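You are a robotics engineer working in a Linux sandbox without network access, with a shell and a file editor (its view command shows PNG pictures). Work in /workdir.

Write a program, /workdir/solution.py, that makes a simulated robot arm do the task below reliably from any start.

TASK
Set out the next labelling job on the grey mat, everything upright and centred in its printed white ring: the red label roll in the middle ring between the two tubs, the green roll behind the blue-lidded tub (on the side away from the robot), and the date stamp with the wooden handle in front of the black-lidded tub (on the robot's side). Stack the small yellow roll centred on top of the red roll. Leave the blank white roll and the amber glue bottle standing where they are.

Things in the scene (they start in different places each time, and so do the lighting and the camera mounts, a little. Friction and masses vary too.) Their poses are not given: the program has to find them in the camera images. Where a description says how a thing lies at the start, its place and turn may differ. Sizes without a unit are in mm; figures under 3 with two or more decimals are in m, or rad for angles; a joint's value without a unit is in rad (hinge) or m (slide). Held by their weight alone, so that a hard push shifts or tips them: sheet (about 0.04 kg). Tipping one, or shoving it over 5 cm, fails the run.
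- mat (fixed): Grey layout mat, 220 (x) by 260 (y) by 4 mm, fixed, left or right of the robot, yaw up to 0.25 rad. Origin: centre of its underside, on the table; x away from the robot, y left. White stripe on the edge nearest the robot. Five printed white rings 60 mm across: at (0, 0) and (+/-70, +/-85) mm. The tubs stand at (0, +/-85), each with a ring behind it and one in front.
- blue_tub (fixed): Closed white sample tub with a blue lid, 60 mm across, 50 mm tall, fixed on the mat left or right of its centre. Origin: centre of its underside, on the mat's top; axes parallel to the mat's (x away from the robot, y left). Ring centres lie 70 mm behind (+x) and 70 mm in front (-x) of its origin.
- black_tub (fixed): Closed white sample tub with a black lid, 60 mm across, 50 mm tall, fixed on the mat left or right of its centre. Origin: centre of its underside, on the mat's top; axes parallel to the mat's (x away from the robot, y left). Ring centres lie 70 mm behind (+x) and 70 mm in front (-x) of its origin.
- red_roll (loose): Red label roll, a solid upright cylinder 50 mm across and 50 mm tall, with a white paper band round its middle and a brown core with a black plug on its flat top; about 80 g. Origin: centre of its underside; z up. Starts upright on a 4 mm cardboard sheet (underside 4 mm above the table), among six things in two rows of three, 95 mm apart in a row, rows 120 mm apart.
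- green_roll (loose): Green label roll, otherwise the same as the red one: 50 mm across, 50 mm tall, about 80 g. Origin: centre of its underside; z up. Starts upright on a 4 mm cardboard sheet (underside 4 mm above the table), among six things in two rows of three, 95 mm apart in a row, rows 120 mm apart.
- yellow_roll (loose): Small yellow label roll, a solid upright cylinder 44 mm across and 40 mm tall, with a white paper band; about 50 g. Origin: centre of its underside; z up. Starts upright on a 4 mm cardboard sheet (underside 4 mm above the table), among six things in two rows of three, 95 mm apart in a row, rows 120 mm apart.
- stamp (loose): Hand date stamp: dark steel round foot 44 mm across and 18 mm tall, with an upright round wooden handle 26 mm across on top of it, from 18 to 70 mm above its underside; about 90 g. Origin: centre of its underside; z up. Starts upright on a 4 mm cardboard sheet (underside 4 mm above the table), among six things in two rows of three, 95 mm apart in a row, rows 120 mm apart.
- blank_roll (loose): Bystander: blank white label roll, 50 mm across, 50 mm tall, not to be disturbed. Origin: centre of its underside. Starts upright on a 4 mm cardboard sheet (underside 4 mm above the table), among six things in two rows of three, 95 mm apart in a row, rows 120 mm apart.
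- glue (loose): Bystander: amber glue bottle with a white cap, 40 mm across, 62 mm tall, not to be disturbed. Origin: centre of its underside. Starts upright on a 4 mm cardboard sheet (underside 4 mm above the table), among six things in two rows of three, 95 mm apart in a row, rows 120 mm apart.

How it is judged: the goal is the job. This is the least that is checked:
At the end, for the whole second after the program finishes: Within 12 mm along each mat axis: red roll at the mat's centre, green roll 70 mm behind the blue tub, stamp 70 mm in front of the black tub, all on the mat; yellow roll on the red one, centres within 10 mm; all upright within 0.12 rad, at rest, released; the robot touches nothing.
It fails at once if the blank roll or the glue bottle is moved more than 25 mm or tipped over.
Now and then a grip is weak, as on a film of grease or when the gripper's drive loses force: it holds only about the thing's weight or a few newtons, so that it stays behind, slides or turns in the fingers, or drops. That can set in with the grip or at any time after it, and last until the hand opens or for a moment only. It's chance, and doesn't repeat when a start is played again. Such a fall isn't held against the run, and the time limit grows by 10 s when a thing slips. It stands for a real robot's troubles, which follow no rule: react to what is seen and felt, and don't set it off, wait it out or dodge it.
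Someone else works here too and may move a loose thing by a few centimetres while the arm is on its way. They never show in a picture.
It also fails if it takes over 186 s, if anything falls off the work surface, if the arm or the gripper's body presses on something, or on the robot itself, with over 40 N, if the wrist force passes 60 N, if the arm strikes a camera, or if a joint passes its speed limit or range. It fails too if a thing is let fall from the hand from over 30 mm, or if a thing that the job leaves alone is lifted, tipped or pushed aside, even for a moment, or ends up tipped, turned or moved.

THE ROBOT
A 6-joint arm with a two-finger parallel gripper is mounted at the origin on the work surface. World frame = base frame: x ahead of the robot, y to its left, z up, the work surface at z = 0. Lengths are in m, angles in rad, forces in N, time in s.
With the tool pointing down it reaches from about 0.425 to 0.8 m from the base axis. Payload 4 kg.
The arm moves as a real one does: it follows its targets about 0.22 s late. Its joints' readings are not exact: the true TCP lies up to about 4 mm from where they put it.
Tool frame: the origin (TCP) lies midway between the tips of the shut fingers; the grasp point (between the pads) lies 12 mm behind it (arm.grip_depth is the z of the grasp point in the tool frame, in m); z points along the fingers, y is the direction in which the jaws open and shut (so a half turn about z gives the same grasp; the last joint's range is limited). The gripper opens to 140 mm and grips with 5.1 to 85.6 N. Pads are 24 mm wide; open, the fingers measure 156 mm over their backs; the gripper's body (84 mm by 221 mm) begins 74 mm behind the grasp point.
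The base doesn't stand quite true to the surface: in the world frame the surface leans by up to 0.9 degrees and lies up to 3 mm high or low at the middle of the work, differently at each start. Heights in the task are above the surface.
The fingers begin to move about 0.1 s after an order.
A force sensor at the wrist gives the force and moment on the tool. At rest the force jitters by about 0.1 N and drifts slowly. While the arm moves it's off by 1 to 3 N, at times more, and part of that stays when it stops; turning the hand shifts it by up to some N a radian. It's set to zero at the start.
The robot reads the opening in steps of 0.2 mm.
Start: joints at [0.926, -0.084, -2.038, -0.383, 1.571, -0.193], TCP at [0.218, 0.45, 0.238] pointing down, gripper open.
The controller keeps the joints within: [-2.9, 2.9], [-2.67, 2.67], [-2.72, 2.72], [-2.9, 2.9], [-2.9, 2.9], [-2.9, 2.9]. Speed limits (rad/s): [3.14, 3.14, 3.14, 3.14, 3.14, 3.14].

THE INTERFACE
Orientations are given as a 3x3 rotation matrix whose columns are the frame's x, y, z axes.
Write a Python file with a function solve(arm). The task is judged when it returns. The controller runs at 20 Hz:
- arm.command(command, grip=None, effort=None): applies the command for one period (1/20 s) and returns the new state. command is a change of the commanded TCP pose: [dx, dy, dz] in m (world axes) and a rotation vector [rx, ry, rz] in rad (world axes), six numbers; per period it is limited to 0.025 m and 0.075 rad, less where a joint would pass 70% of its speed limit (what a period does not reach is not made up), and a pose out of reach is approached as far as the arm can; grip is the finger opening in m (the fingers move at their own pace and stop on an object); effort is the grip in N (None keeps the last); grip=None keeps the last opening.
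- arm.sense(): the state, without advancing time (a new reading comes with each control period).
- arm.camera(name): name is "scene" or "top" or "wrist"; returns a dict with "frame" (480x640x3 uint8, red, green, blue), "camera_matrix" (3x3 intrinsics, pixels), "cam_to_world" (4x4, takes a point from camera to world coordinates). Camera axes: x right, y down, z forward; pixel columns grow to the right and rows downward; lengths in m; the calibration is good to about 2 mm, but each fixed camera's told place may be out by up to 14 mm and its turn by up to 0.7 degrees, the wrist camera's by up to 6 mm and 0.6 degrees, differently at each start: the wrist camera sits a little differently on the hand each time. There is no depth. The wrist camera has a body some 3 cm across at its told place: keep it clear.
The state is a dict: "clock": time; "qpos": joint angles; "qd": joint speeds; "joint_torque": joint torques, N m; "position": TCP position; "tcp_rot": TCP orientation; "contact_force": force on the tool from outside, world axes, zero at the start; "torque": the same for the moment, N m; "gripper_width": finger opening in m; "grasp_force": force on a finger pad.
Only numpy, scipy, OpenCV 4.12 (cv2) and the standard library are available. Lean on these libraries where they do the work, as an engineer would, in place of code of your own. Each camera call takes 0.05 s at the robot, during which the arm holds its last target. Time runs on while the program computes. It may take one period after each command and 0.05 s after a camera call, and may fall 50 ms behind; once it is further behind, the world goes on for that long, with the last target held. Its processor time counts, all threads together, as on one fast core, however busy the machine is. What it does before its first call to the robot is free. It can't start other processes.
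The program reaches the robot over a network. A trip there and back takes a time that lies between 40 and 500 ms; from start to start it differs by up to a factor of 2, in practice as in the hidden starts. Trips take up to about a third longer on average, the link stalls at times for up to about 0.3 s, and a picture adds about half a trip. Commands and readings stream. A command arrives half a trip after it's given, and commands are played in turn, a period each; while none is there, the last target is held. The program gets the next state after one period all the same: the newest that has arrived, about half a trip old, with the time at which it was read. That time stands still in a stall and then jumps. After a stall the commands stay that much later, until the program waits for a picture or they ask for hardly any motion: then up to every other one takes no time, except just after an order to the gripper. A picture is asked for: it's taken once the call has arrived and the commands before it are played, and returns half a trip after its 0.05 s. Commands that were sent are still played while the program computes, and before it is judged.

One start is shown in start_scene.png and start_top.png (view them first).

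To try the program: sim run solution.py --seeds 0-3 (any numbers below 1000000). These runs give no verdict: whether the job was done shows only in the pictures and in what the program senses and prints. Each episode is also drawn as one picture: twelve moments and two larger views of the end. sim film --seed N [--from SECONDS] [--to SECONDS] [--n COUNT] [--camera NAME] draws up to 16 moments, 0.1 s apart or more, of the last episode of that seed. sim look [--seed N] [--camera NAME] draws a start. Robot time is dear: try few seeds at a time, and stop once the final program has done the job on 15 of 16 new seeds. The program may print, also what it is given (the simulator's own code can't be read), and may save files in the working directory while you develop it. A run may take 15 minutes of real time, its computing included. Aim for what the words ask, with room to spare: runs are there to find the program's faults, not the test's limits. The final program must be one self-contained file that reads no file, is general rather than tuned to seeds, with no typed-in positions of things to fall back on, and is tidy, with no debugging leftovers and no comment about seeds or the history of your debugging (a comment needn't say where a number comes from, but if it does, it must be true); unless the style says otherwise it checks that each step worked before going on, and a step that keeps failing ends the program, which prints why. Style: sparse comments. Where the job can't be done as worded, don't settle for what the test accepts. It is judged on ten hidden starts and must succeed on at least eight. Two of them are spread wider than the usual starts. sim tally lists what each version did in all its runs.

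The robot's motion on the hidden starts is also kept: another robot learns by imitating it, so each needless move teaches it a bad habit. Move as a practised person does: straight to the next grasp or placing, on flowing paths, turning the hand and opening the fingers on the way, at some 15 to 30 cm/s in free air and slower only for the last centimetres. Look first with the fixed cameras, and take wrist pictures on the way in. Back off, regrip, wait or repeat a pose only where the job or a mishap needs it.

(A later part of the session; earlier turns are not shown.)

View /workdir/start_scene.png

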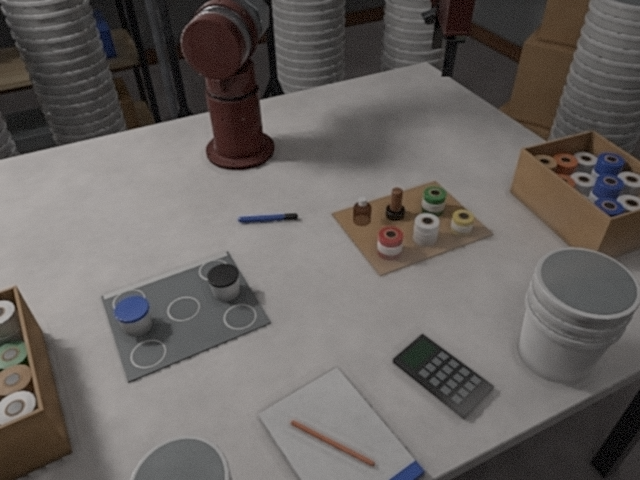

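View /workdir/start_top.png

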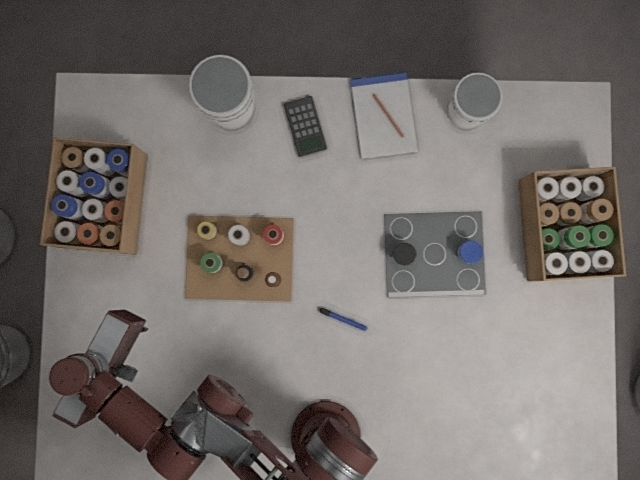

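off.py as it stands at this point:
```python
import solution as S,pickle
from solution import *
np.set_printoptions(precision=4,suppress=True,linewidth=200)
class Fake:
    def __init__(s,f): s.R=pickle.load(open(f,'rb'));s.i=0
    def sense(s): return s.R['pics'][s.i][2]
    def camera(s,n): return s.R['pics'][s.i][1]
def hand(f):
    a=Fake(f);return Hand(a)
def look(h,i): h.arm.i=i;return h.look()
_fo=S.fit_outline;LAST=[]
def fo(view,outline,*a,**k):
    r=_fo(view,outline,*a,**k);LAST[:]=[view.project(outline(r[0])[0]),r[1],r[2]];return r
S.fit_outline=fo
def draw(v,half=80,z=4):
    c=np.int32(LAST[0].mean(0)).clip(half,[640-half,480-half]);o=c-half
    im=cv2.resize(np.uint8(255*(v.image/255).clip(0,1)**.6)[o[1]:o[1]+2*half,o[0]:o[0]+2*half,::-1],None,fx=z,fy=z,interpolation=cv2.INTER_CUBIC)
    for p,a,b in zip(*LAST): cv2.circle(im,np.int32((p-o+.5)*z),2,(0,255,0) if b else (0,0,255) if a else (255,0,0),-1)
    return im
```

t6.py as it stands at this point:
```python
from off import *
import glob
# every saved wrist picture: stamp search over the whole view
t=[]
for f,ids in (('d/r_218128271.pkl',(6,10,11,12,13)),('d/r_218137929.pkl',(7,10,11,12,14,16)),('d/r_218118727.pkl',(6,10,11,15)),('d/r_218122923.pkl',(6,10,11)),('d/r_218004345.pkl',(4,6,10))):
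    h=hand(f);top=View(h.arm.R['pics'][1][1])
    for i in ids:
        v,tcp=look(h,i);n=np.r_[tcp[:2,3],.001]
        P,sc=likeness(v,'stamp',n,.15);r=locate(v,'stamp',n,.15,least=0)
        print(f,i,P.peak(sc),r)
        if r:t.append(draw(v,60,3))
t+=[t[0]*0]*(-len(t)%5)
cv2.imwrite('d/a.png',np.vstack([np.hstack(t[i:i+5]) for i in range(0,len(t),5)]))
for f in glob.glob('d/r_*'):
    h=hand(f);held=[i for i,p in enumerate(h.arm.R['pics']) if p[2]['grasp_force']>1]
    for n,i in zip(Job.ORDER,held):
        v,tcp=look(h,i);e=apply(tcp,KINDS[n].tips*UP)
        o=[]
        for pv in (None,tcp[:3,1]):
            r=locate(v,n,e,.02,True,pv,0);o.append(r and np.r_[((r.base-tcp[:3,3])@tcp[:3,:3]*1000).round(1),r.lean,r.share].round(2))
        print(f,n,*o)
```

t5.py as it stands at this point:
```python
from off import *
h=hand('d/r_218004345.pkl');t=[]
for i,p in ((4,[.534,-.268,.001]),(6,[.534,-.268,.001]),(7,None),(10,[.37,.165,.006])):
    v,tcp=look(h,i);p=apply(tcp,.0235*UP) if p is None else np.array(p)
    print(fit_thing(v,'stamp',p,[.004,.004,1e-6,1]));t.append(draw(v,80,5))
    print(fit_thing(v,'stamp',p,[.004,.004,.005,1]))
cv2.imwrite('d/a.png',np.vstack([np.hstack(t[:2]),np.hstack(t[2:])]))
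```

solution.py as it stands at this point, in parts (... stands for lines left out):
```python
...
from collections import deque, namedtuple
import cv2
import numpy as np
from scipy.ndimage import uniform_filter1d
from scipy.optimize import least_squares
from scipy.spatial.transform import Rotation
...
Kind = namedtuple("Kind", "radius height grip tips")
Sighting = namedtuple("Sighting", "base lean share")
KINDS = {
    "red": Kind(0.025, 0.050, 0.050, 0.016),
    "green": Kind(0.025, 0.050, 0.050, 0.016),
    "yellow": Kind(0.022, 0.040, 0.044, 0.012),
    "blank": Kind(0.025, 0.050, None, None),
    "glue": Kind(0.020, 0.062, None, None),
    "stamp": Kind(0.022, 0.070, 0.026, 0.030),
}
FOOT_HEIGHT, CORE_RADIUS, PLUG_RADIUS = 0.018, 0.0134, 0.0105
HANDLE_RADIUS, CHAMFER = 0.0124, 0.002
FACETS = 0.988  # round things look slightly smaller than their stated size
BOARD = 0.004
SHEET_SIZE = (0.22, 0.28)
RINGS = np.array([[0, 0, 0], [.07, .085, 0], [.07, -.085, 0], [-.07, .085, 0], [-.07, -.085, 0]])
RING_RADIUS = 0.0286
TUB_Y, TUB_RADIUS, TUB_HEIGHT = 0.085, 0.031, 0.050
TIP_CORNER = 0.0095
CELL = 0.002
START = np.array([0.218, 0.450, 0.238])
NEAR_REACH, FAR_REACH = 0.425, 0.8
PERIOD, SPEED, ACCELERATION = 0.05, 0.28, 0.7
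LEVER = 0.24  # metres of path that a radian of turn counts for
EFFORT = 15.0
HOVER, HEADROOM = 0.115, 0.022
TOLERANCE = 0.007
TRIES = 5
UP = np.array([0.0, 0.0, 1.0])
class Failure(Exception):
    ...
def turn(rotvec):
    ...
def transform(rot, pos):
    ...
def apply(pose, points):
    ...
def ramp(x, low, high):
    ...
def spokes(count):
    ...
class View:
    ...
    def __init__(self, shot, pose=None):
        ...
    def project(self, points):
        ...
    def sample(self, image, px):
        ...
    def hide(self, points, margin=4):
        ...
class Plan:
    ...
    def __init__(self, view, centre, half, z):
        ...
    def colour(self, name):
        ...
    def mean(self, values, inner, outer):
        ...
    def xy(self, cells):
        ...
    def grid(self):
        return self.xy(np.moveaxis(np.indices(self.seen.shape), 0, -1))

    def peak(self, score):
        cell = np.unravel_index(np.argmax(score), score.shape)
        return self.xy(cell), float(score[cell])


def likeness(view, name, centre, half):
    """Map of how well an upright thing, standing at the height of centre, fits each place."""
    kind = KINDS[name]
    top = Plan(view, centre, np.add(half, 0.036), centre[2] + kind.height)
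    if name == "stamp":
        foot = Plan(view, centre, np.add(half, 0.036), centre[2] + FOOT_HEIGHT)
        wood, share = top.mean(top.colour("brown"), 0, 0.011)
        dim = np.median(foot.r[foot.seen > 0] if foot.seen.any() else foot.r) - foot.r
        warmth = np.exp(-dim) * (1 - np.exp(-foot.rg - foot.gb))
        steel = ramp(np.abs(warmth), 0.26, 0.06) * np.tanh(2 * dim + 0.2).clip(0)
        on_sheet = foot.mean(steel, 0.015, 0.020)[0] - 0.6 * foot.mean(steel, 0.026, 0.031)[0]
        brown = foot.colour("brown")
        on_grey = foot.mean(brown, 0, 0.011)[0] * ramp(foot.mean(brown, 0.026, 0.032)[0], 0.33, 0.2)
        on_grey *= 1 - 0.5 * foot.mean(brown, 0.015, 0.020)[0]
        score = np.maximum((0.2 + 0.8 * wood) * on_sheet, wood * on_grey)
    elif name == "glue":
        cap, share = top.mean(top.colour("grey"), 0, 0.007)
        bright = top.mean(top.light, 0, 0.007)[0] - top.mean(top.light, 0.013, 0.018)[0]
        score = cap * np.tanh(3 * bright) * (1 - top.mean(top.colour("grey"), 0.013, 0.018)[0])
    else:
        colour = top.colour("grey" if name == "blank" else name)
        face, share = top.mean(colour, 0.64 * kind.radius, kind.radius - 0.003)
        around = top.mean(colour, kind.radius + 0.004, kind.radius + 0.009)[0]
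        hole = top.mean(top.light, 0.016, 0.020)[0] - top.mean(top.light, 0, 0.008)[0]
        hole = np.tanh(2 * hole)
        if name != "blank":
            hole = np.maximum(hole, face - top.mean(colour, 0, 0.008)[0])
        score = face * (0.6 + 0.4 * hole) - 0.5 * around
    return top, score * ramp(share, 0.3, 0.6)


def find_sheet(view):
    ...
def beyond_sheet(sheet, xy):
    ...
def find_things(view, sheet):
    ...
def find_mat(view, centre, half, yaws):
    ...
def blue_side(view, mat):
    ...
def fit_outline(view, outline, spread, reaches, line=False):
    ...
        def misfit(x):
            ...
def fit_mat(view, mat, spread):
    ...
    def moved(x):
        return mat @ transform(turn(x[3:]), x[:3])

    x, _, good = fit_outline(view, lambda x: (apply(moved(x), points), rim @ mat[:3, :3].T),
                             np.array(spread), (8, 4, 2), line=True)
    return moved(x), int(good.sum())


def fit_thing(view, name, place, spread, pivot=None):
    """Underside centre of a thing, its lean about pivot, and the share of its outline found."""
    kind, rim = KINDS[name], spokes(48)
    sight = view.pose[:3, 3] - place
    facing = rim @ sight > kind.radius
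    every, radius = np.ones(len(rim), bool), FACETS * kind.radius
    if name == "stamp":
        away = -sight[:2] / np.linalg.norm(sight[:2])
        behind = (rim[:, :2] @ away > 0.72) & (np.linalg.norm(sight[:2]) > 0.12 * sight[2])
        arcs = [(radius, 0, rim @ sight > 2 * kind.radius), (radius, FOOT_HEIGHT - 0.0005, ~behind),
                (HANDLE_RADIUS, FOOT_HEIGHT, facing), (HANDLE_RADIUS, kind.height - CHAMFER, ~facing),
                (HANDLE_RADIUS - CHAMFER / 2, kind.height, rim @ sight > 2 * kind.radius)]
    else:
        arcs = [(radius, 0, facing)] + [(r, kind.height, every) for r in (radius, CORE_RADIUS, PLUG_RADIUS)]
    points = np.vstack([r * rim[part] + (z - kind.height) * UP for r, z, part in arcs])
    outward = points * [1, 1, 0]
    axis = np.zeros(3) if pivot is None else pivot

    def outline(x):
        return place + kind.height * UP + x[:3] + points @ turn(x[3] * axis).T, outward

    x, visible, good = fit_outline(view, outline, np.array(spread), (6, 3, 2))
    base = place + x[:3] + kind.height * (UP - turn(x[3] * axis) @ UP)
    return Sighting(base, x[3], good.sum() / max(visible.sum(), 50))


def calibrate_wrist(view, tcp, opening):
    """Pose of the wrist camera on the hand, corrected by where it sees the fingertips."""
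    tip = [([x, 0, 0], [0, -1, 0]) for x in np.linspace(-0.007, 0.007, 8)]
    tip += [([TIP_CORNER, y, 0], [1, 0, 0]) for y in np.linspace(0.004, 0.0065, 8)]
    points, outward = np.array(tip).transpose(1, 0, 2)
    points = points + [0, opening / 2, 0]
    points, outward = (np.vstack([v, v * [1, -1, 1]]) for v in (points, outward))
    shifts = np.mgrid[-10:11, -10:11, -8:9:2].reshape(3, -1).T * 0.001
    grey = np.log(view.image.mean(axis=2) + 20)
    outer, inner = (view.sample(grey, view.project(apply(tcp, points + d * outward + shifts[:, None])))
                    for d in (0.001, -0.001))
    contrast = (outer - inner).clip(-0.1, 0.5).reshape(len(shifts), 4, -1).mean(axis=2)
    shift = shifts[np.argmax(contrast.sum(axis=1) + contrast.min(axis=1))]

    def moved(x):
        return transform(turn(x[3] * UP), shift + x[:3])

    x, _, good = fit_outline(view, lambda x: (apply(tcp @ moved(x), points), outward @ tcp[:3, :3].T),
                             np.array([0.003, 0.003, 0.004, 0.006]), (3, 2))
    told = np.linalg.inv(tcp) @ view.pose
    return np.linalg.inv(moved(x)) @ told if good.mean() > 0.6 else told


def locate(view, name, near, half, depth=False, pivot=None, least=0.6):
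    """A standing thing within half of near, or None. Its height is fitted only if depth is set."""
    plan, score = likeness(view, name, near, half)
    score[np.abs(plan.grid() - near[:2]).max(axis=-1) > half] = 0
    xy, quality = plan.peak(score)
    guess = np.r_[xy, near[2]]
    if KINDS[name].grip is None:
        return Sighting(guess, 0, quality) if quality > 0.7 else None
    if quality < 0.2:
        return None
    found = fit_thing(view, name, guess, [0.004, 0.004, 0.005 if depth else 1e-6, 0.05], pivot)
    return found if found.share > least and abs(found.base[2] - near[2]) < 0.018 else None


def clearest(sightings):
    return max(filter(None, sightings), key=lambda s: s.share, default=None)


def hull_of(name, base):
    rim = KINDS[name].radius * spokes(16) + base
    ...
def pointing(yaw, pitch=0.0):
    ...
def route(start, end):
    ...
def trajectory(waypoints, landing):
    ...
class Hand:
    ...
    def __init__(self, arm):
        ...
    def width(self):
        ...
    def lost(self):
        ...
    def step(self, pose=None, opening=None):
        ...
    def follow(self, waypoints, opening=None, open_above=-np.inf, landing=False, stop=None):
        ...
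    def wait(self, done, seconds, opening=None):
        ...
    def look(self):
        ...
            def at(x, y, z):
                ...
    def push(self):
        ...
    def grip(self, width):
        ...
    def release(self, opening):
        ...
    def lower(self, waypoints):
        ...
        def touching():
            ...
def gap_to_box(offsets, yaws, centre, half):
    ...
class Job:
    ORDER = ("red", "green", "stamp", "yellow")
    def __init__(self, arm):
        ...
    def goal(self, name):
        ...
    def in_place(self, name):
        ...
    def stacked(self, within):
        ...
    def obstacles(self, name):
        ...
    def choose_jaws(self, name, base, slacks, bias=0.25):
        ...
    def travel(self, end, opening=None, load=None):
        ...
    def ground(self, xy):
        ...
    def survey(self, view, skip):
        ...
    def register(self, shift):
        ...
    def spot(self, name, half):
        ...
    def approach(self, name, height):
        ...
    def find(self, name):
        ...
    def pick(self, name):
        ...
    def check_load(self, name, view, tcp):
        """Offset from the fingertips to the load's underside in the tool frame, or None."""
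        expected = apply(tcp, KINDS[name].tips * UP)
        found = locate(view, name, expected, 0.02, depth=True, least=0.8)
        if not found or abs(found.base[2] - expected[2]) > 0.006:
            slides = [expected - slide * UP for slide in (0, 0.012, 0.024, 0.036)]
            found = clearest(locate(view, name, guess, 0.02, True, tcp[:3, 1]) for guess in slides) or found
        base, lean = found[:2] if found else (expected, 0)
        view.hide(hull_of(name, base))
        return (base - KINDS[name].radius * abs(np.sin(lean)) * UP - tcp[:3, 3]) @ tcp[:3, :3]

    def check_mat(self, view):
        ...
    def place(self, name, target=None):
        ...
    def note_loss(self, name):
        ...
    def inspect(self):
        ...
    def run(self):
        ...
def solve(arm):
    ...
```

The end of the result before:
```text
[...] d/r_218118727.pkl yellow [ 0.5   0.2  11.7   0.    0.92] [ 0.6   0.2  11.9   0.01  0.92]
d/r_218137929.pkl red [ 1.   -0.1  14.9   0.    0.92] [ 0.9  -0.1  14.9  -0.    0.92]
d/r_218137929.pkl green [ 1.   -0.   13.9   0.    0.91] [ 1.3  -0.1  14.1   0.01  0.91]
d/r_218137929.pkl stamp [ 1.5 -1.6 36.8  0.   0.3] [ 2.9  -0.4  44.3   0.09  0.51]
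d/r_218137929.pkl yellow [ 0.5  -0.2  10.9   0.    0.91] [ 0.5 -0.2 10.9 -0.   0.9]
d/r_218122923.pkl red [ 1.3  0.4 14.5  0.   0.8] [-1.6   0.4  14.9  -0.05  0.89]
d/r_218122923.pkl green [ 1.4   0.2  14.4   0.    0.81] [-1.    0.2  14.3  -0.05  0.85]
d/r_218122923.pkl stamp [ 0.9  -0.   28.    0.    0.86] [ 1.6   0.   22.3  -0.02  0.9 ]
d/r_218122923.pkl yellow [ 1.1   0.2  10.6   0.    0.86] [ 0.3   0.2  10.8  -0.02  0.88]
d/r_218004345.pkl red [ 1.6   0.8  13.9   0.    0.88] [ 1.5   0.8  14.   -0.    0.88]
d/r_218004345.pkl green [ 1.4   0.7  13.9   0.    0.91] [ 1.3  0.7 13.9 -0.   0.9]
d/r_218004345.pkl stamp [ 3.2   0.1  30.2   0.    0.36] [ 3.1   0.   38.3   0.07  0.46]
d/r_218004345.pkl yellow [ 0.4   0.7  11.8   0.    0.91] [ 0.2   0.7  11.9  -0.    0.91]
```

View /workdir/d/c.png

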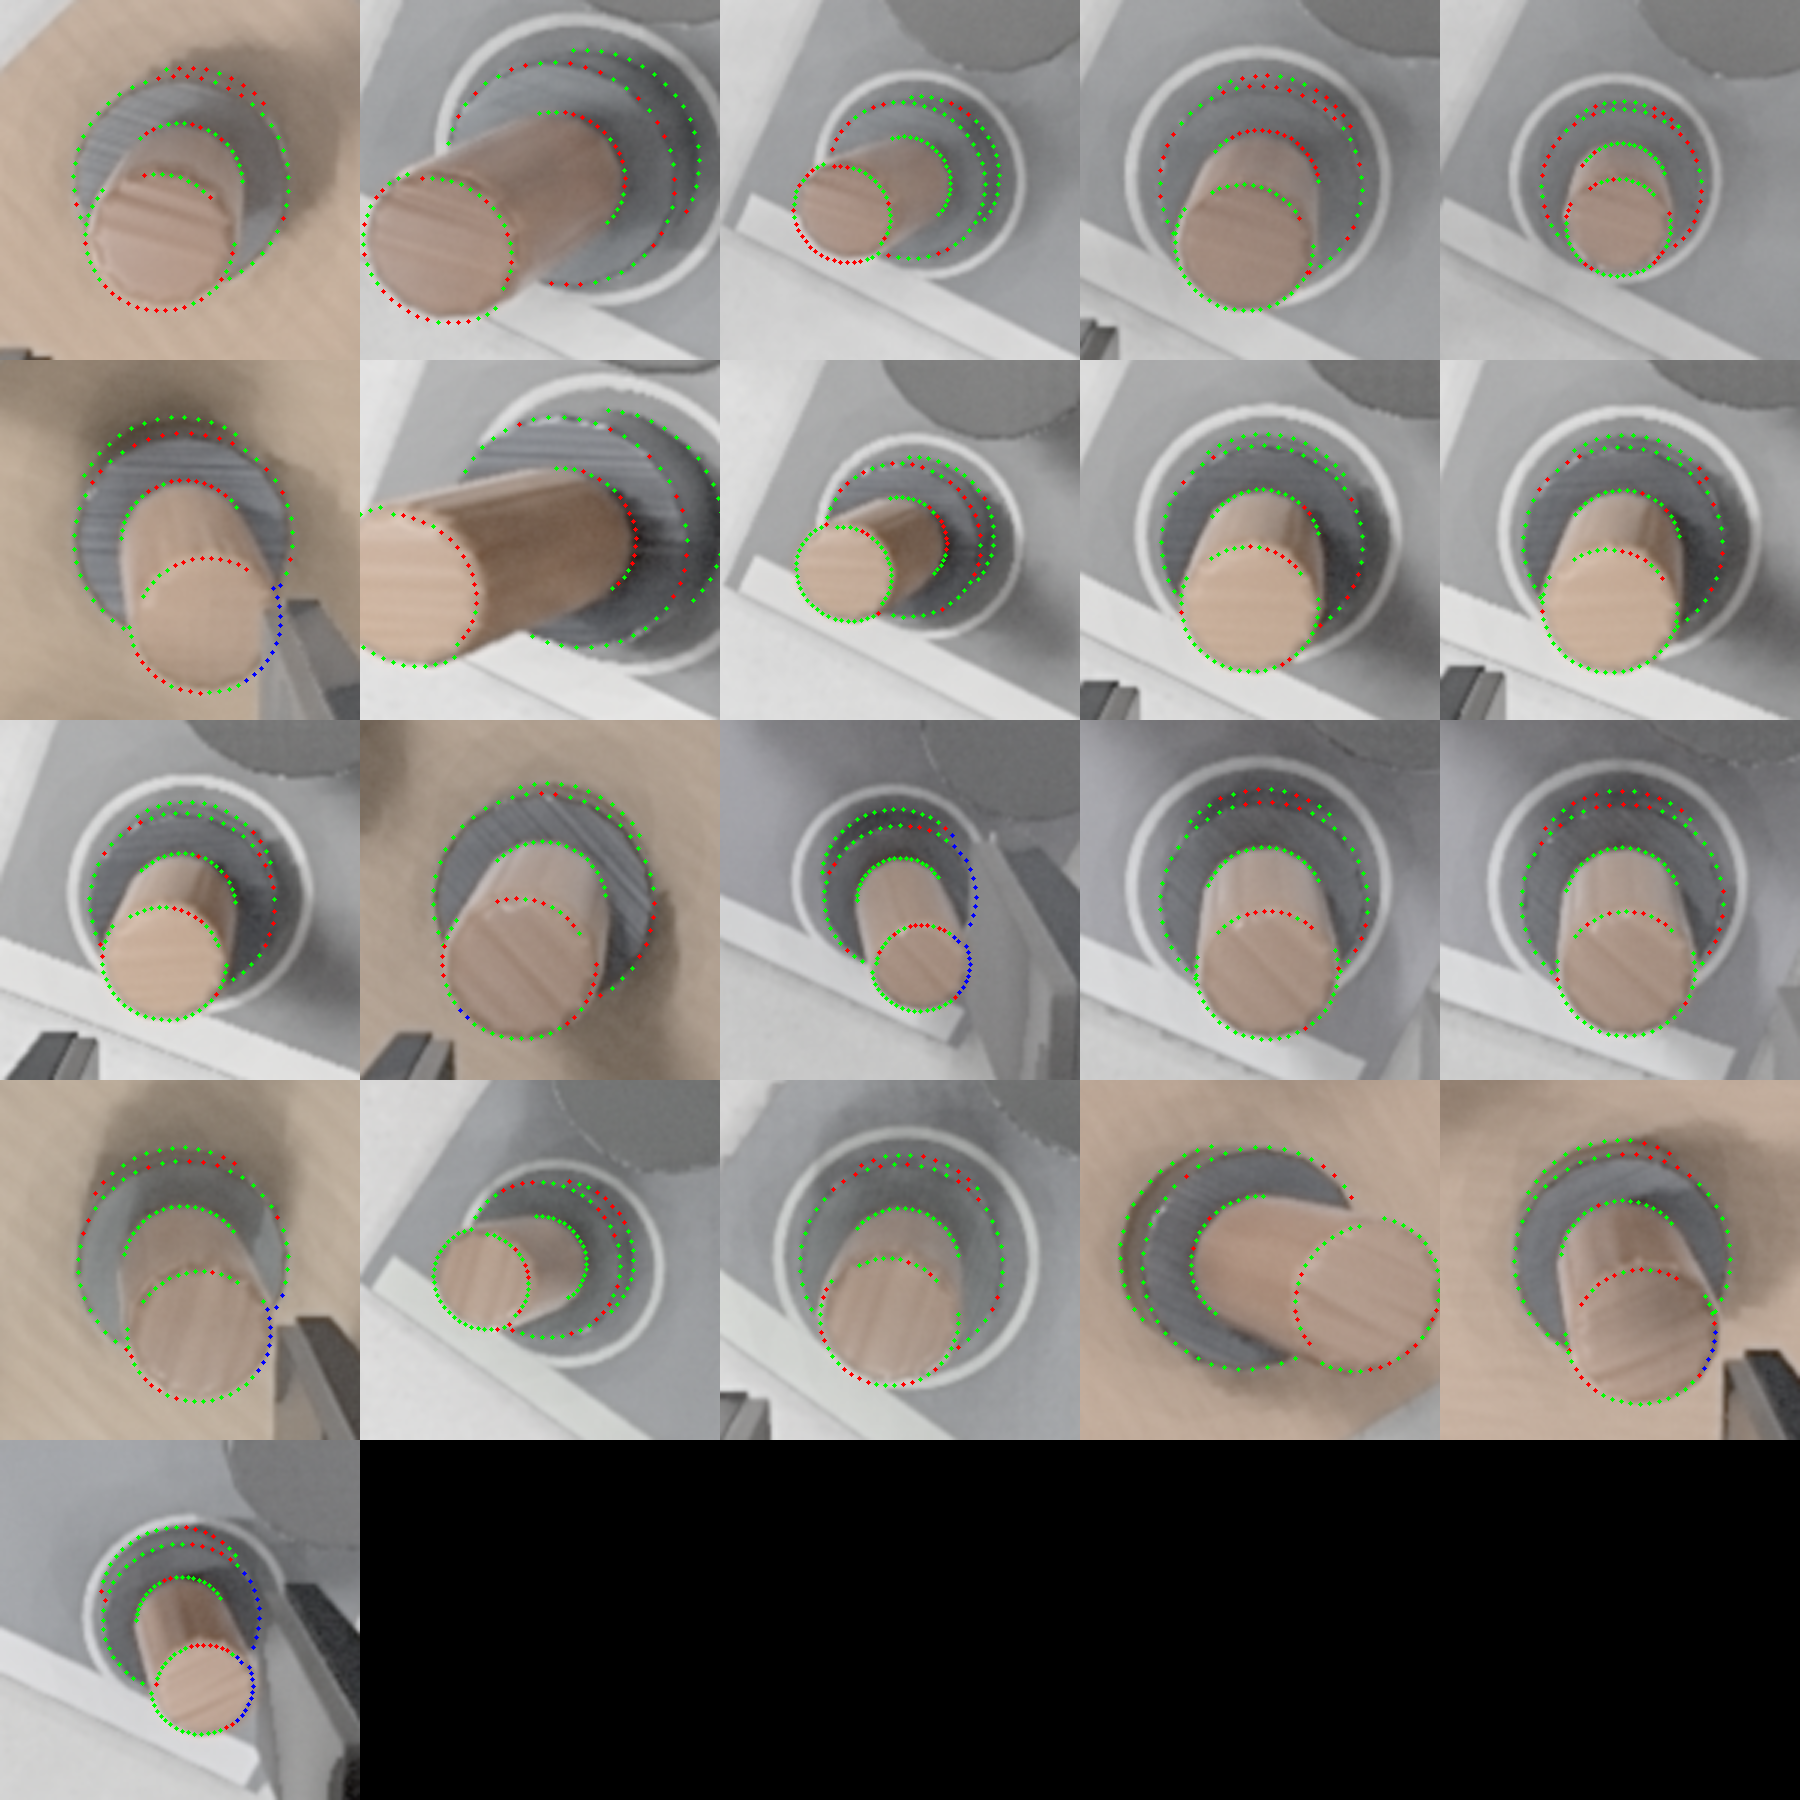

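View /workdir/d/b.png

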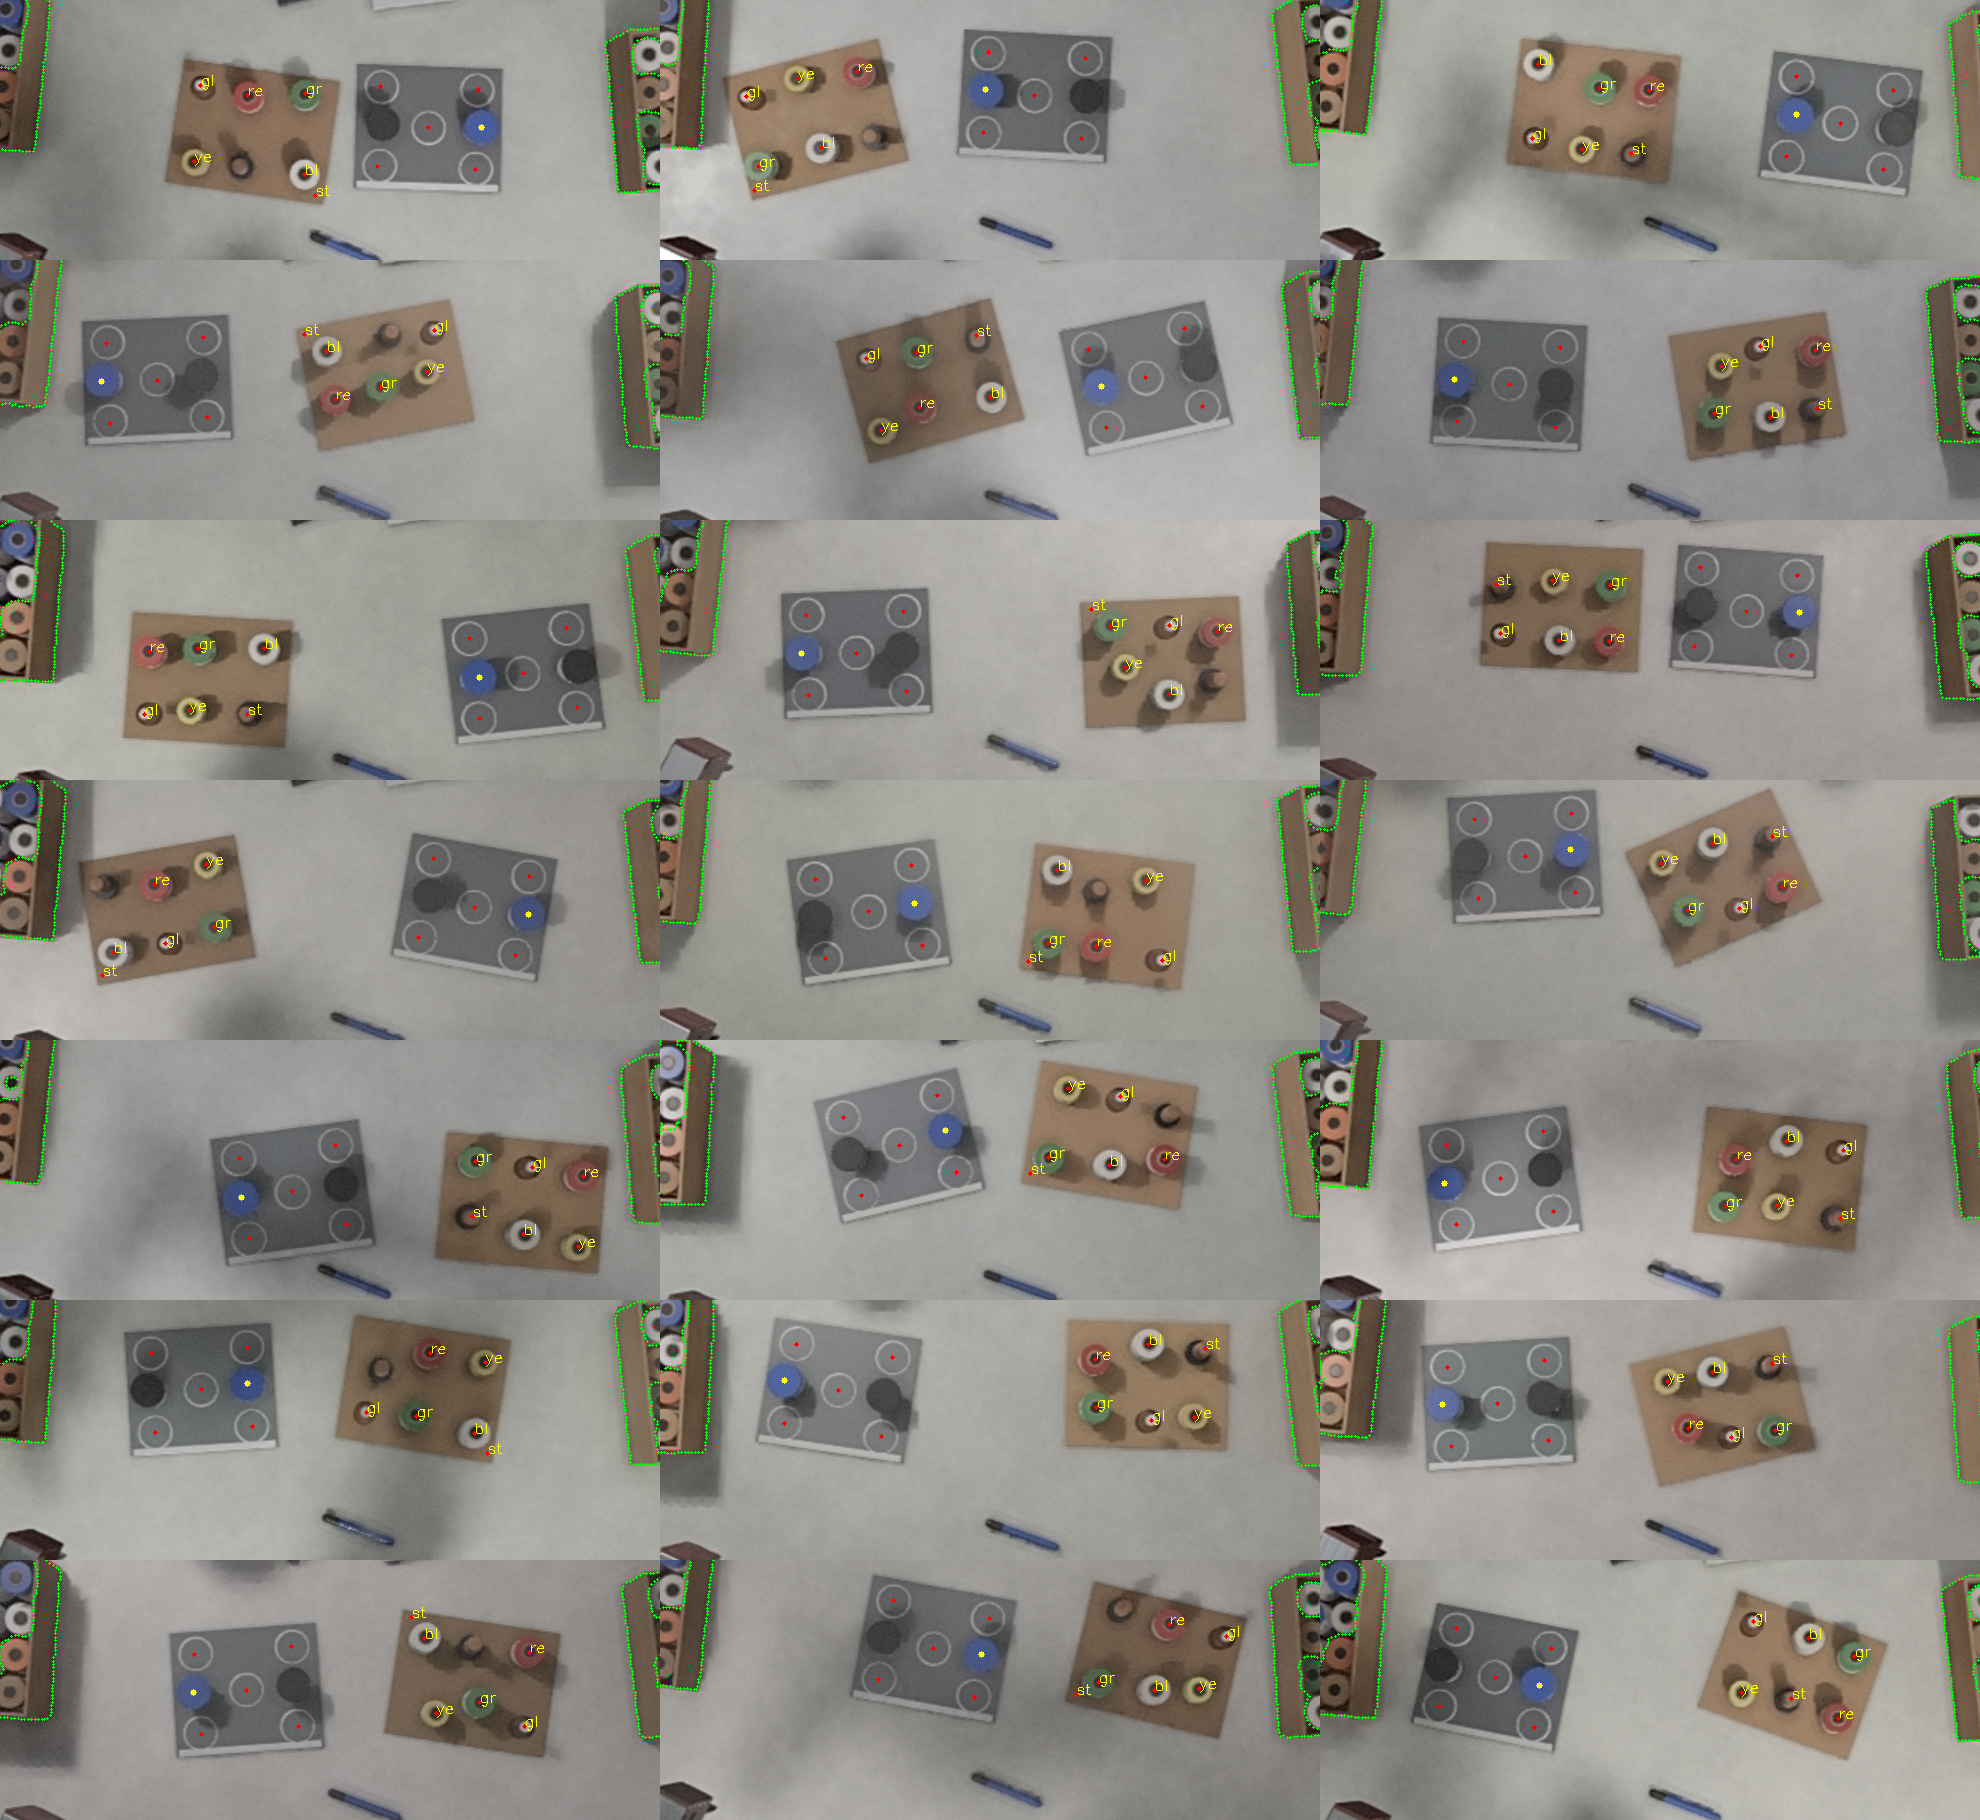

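```bash
cd /workdir; cat > ed.py <<'E'
s=open('solution.py').read()
def rep(a,b):
    global s
    assert s.count(a)==1,(s.count(a),a)
    s=s.replace(a,b)
def between(a,b,new):
    global s
    i=s.index(a);j=s.index(b,i);s=s[:i]+new+s[j:]
def save(): open('solution.py','w').write(s)
E
python3 - <<'E'
from ed import *
rep('def likeness(view, name, centre, half):','def likeness(view, name, centre, half, on_card=True):')
between('        dim = np.median','    elif name == "glue"','''        if on_card:
            dim = np.median(foot.r[foot.seen > 0] if foot.seen.any() else foot.r) - foot.r
            warmth = np.exp(-dim) * (1 - np.exp(-foot.rg - foot.gb))
            steel = ramp(np.abs(warmth), 0.26, 0.06) * np.tanh(2 * dim + 0.2).clip(0)
            score = foot.mean(steel, 0.015, 0.020)[0] - 0.6 * foot.mean(steel, 0.026, 0.031)[0]
            score *= 0.2 + 0.8 * wood
        else:
            stem, collar, around = (foot.mean(foot.colour("brown"), *radii)[0]
                                    for radii in ((0, 0.011), (0.015, 0.020), (0.026, 0.032)))
            score = wood * stem * (1 - 0.5 * collar) * ramp(around, 0.5, 0.2)
''')
between('def fit_thing(','def calibrate_wrist','''def edges_of(view, name, place):
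    """Edge points of a standing thing that the view can see, relative to its underside."""
    kind, rim = KINDS[name], spokes(48)
    sight = view.pose[:3, 3] - place
    facing, front = rim @ sight > kind.radius, rim @ sight > 2 * kind.radius
    radius = FACETS * kind.radius
    if name == "stamp":
        slant = np.linalg.norm(sight[:2])
        hidden = (rim @ sight < -0.72 * slant) & (slant > 0.12 * sight[2])
        arcs = [(radius, 0, front), (radius - FC, FOOT_HEIGHT, ~hidden), (HANDLE_RADIUS, FOOT_HEIGHT, facing),
                (HANDLE_RADIUS, kind.height - CHAMFER, ~facing), (HANDLE_RADIUS - C2, kind.height, front)]
    else:
        arcs = [(radius, 0, facing)] + [(r, kind.height, slice(None)) for r in (radius, CORE_RADIUS, PLUG_RADIUS)]
    return np.vstack([r * rim[part] + z * UP for r, z, part in arcs])


def fit_thing(view, name, place, depth, pivot=0 * UP, lean=0.0):
    """Refine a thing's underside centre, and its lean about pivot, on its edges."""
    points = edges_of(view, name, place)

    def outline(x):
        return place + x[:3] + points @ turn((lean + x[3]) * pivot).T, points * [1, 1, 0]

    x, visible, good = fit_outline(view, outline, np.array([0.004, 0.004, 0.005 if depth else 1e-6, 0.05]), (6, 3, 2))
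    return Sighting(place + x[:3], lean + x[3], good.sum() / max(visible.sum(), 50))


def fit_load(view, name, tcp):
    """Where the held thing hangs, allowing for a slide or a turn between the pads."""
    expected, forward, pivot = apply(tcp, KINDS[name].tips * UP), tcp[:3, 0], tcp[:3, 1]
    points = edges_of(view, name, expected)
    outward = points * [1, 1, 0] / np.linalg.norm(points[:, :2], axis=1, keepdims=True)

    def search(slides, leans):
        aside, slide, lean = np.reshape(np.meshgrid(np.arange(-0.005, 0.0051, 0.0007), slides, leans), (3, -1, 1))
        turns = turn(lean * pivot)
        bases = expected + aside * forward - slide * UP + KINDS[name].height * (UP - turns @ UP)
        placed = bases[:, None] + points @ turns.transpose(0, 2, 1)
        outer, inner = (view.project(placed + d * outward) for d in (0.0005, -0.0005))
        step = np.linalg.norm(view.sample(view.image, outer) - view.sample(view.image, inner), axis=2)
        seen = view.sample(view.mask, outer)
        i = np.argmax((step.clip(0, 30) * seen).sum(axis=1) / (seen.sum(axis=1) + 20))
        return fit_thing(view, name, bases[i], True, pivot * (lean[i, 0] != 0), lean[i, 0])

    firm = search(np.arange(-0.006, 0.0061, 0.002), [0])
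    if firm.share > 0.75:
        return firm
    loose = search(np.arange(-0.004, 0.040, 0.003), np.arange(-4, 5) * 0.08)
    if loose.share > max(0.6, firm.share + 0.1):
        return loose
    return firm if firm.share > 0.55 else Sighting(expected, 0, 0)


''')
between('def locate(','def clearest','''def locate(view, name, near, half, depth=False, least=0.6):
    """A standing thing within half of near, or None. Its height is fitted only if depth is set."""
    sightings = []
    for on_card in (True, False) if name == "stamp" else (True,):
        plan, score = likeness(view, name, near, half, on_card)
        score[np.abs(plan.grid() - near[:2]).max(axis=-1) > half] = 0
        xy, quality = plan.peak(score)
        if KINDS[name].grip is None:
            return Sighting(np.r_[xy, near[2]], 0, quality) if quality > 0.7 else None
        if quality > 0.25:
            sightings.append(fit_thing(view, name, np.r_[xy, near[2]], depth))
    least -= 0.1 * (name == "stamp")
    return clearest(s for s in sightings if s.share > least and abs(s.base[2] - near[2]) < 0.018)


''')
between('        expected = apply(tcp, KINDS[name].tips * UP)\n        found','        view.hide(hull_of','''        base, lean, _ = fit_load(view, name, tcp)
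''')
rep('FACETS = 0.988','FC,C2=0.0,0.001\nFACETS = 0.988')
save()
E
cat > t7.py <<'E'
from off import *
import glob
D=[]
for f,ids in (('d/r_218128271.pkl',(6,10,11,12,13)),('d/r_218137929.pkl',(7,10,11,12,14,16)),('d/r_218118727.pkl',(6,10,11,15)),('d/r_218122923.pkl',(6,10,11)),('d/r_218004345.pkl',(4,6,10))):
    h=hand(f)
    for i in ids:
        v,tcp=look(h,i);n=np.r_[tcp[:2,3],.001];D.append((v,locate(v,'stamp',n,.15,least=0).base))
def sc():
    r=[fit_thing(v,'stamp',b,True) for v,b in D];return np.mean([x.share for x in r]),np.min([x.share for x in r]),np.mean([x.base[2] for x in r])
for it in range(2):
  for k,vals in (('C2',(.0005,.001,.0015,.002)),('FC',(0,.0003,.0006,.001)),('HANDLE_RADIUS',(.012,.0123,.0126,.0129)),('CHAMFER',(.001,.002,.003))):
    o=[]
    for x in vals: setattr(S,k,x);o.append((sc(),x))
    setattr(S,k,max(o)[1]);print(k,[(x,np.round(a,3)) for a,x in o])
for f in glob.glob('d/r_*'):
    h=hand(f);held=[i for i,p in enumerate(h.arm.R['pics']) if p[2]['grasp_force']>1]
    for n,i in zip(Job.ORDER,held):
        v,tcp=look(h,i);r=fit_load(v,n,tcp);print(f,n,np.r_[((r.base-tcp[:3,3])@tcp[:3,:3]*1000).round(1),r.lean,r.share].round(2))
E
python3 t7.py
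```

```text
C2 [(0.0005, array([0.785, 0.565, 0.003])), (0.001, array([0.762, 0.604, 0.003])), (0.0015, array([0.752, 0.577, 0.003])), (0.002, array([0.742, 0.602, 0.003]))]
FC [(0, array([0.785, 0.565, 0.003])), (0.0003, array([0.773, 0.582, 0.003])), (0.0006, array([0.769, 0.59 , 0.003])), (0.001, array([0.731, 0.558, 0.003]))]
HANDLE_RADIUS [(0.012, array([0.762, 0.602, 0.005])), (0.0123, array([0.783, 0.611, 0.003])), (0.0126, array([0.757, 0.565, 0.001])), (0.0129, array([ 0.745,  0.583, -0.002]))]
CHAMFER [(0.001, array([0.785, 0.583, 0.002])), (0.002, array([0.783, 0.611, 0.003])), (0.003, array([0.775, 0.62 , 0.005]))]
C2 [(0.0005, array([0.785, 0.583, 0.002])), (0.001, array([0.766, 0.602, 0.002])), (0.0015, array([0.745, 0.537, 0.002])), (0.002, array([0.749, 0.609, 0.002]))]
FC [(0, array([0.785, 0.583, 0.002])), (0.0003, array([0.786, 0.611, 0.002])), (0.0006, array([0.771, 0.587, 0.002])), (0.001, array([0.727, 0.558, 0.002]))]
HANDLE_RADIUS [(0.012, array([0.786, 0.602, 0.004])), (0.0123, array([0.786, 0.611, 0.002])), (0.0126, array([ 0.77 ,  0.558, -0.002])), (0.0129, array([ 0.725,  0.548, -0.004]))]
CHAMFER [(0.001, array([0.786, 0.611, 0.002])), (0.002, array([0.787, 0.611, 0.004])), (0.003, array([0.779, 0.586, 0.005]))]
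d/r_218128271.pkl red [ 0.5   0.2  15.7   0.    0.82]
d/r_218128271.pkl green [ 0.9  -0.1  14.9   0.    0.87]
d/r_218128271.pkl stamp [ 0.2  -0.1  29.1   0.    0.67]
d/r_218128271.pkl yellow [ 0.6  0.2 11.5  0.   0.9]
d/r_218118727.pkl red [ 0.6   0.3  16.    0.    0.89]
d/r_218118727.pkl green [ 1.    0.3  13.6   0.    0.88]
d/r_218118727.pkl stamp [-0.2  0.1 31.1  0.   0.9]
d/r_218118727.pkl yellow [ 0.5   0.2  11.7   0.    0.92]
d/r_218137929.pkl red [ 1.   -0.1  14.8   0.    0.92]
d/r_218137929.pkl green [ 1.   -0.   13.9   0.    0.91]
d/r_218137929.pkl stamp [ 0.4  -0.1  29.4   0.    0.82]
d/r_218137929.pkl yellow [ 0.5 -0.2 10.9  0.   0.9]
d/r_218122923.pkl red [ 1.2  0.4 14.6  0.   0.8]
d/r_218122923.pkl green [ 1.4  0.2 14.3  0.   0.8]
d/r_218122923.pkl stamp [ 0.4   0.1  32.2   0.    0.62]
d/r_218122923.pkl yellow [ 1.1   0.2  10.7   0.    0.87]
d/r_218004345.pkl red [ 1.6   0.8  13.9   0.    0.88]
d/r_218004345.pkl green [ 1.4  0.7 13.9  0.   0.9]
d/r_218004345.pkl stamp [ 1.3   0.4  24.2   0.    0.78]
d/r_218004345.pkl yellow [ 0.4   0.7  11.9   0.    0.91]
```

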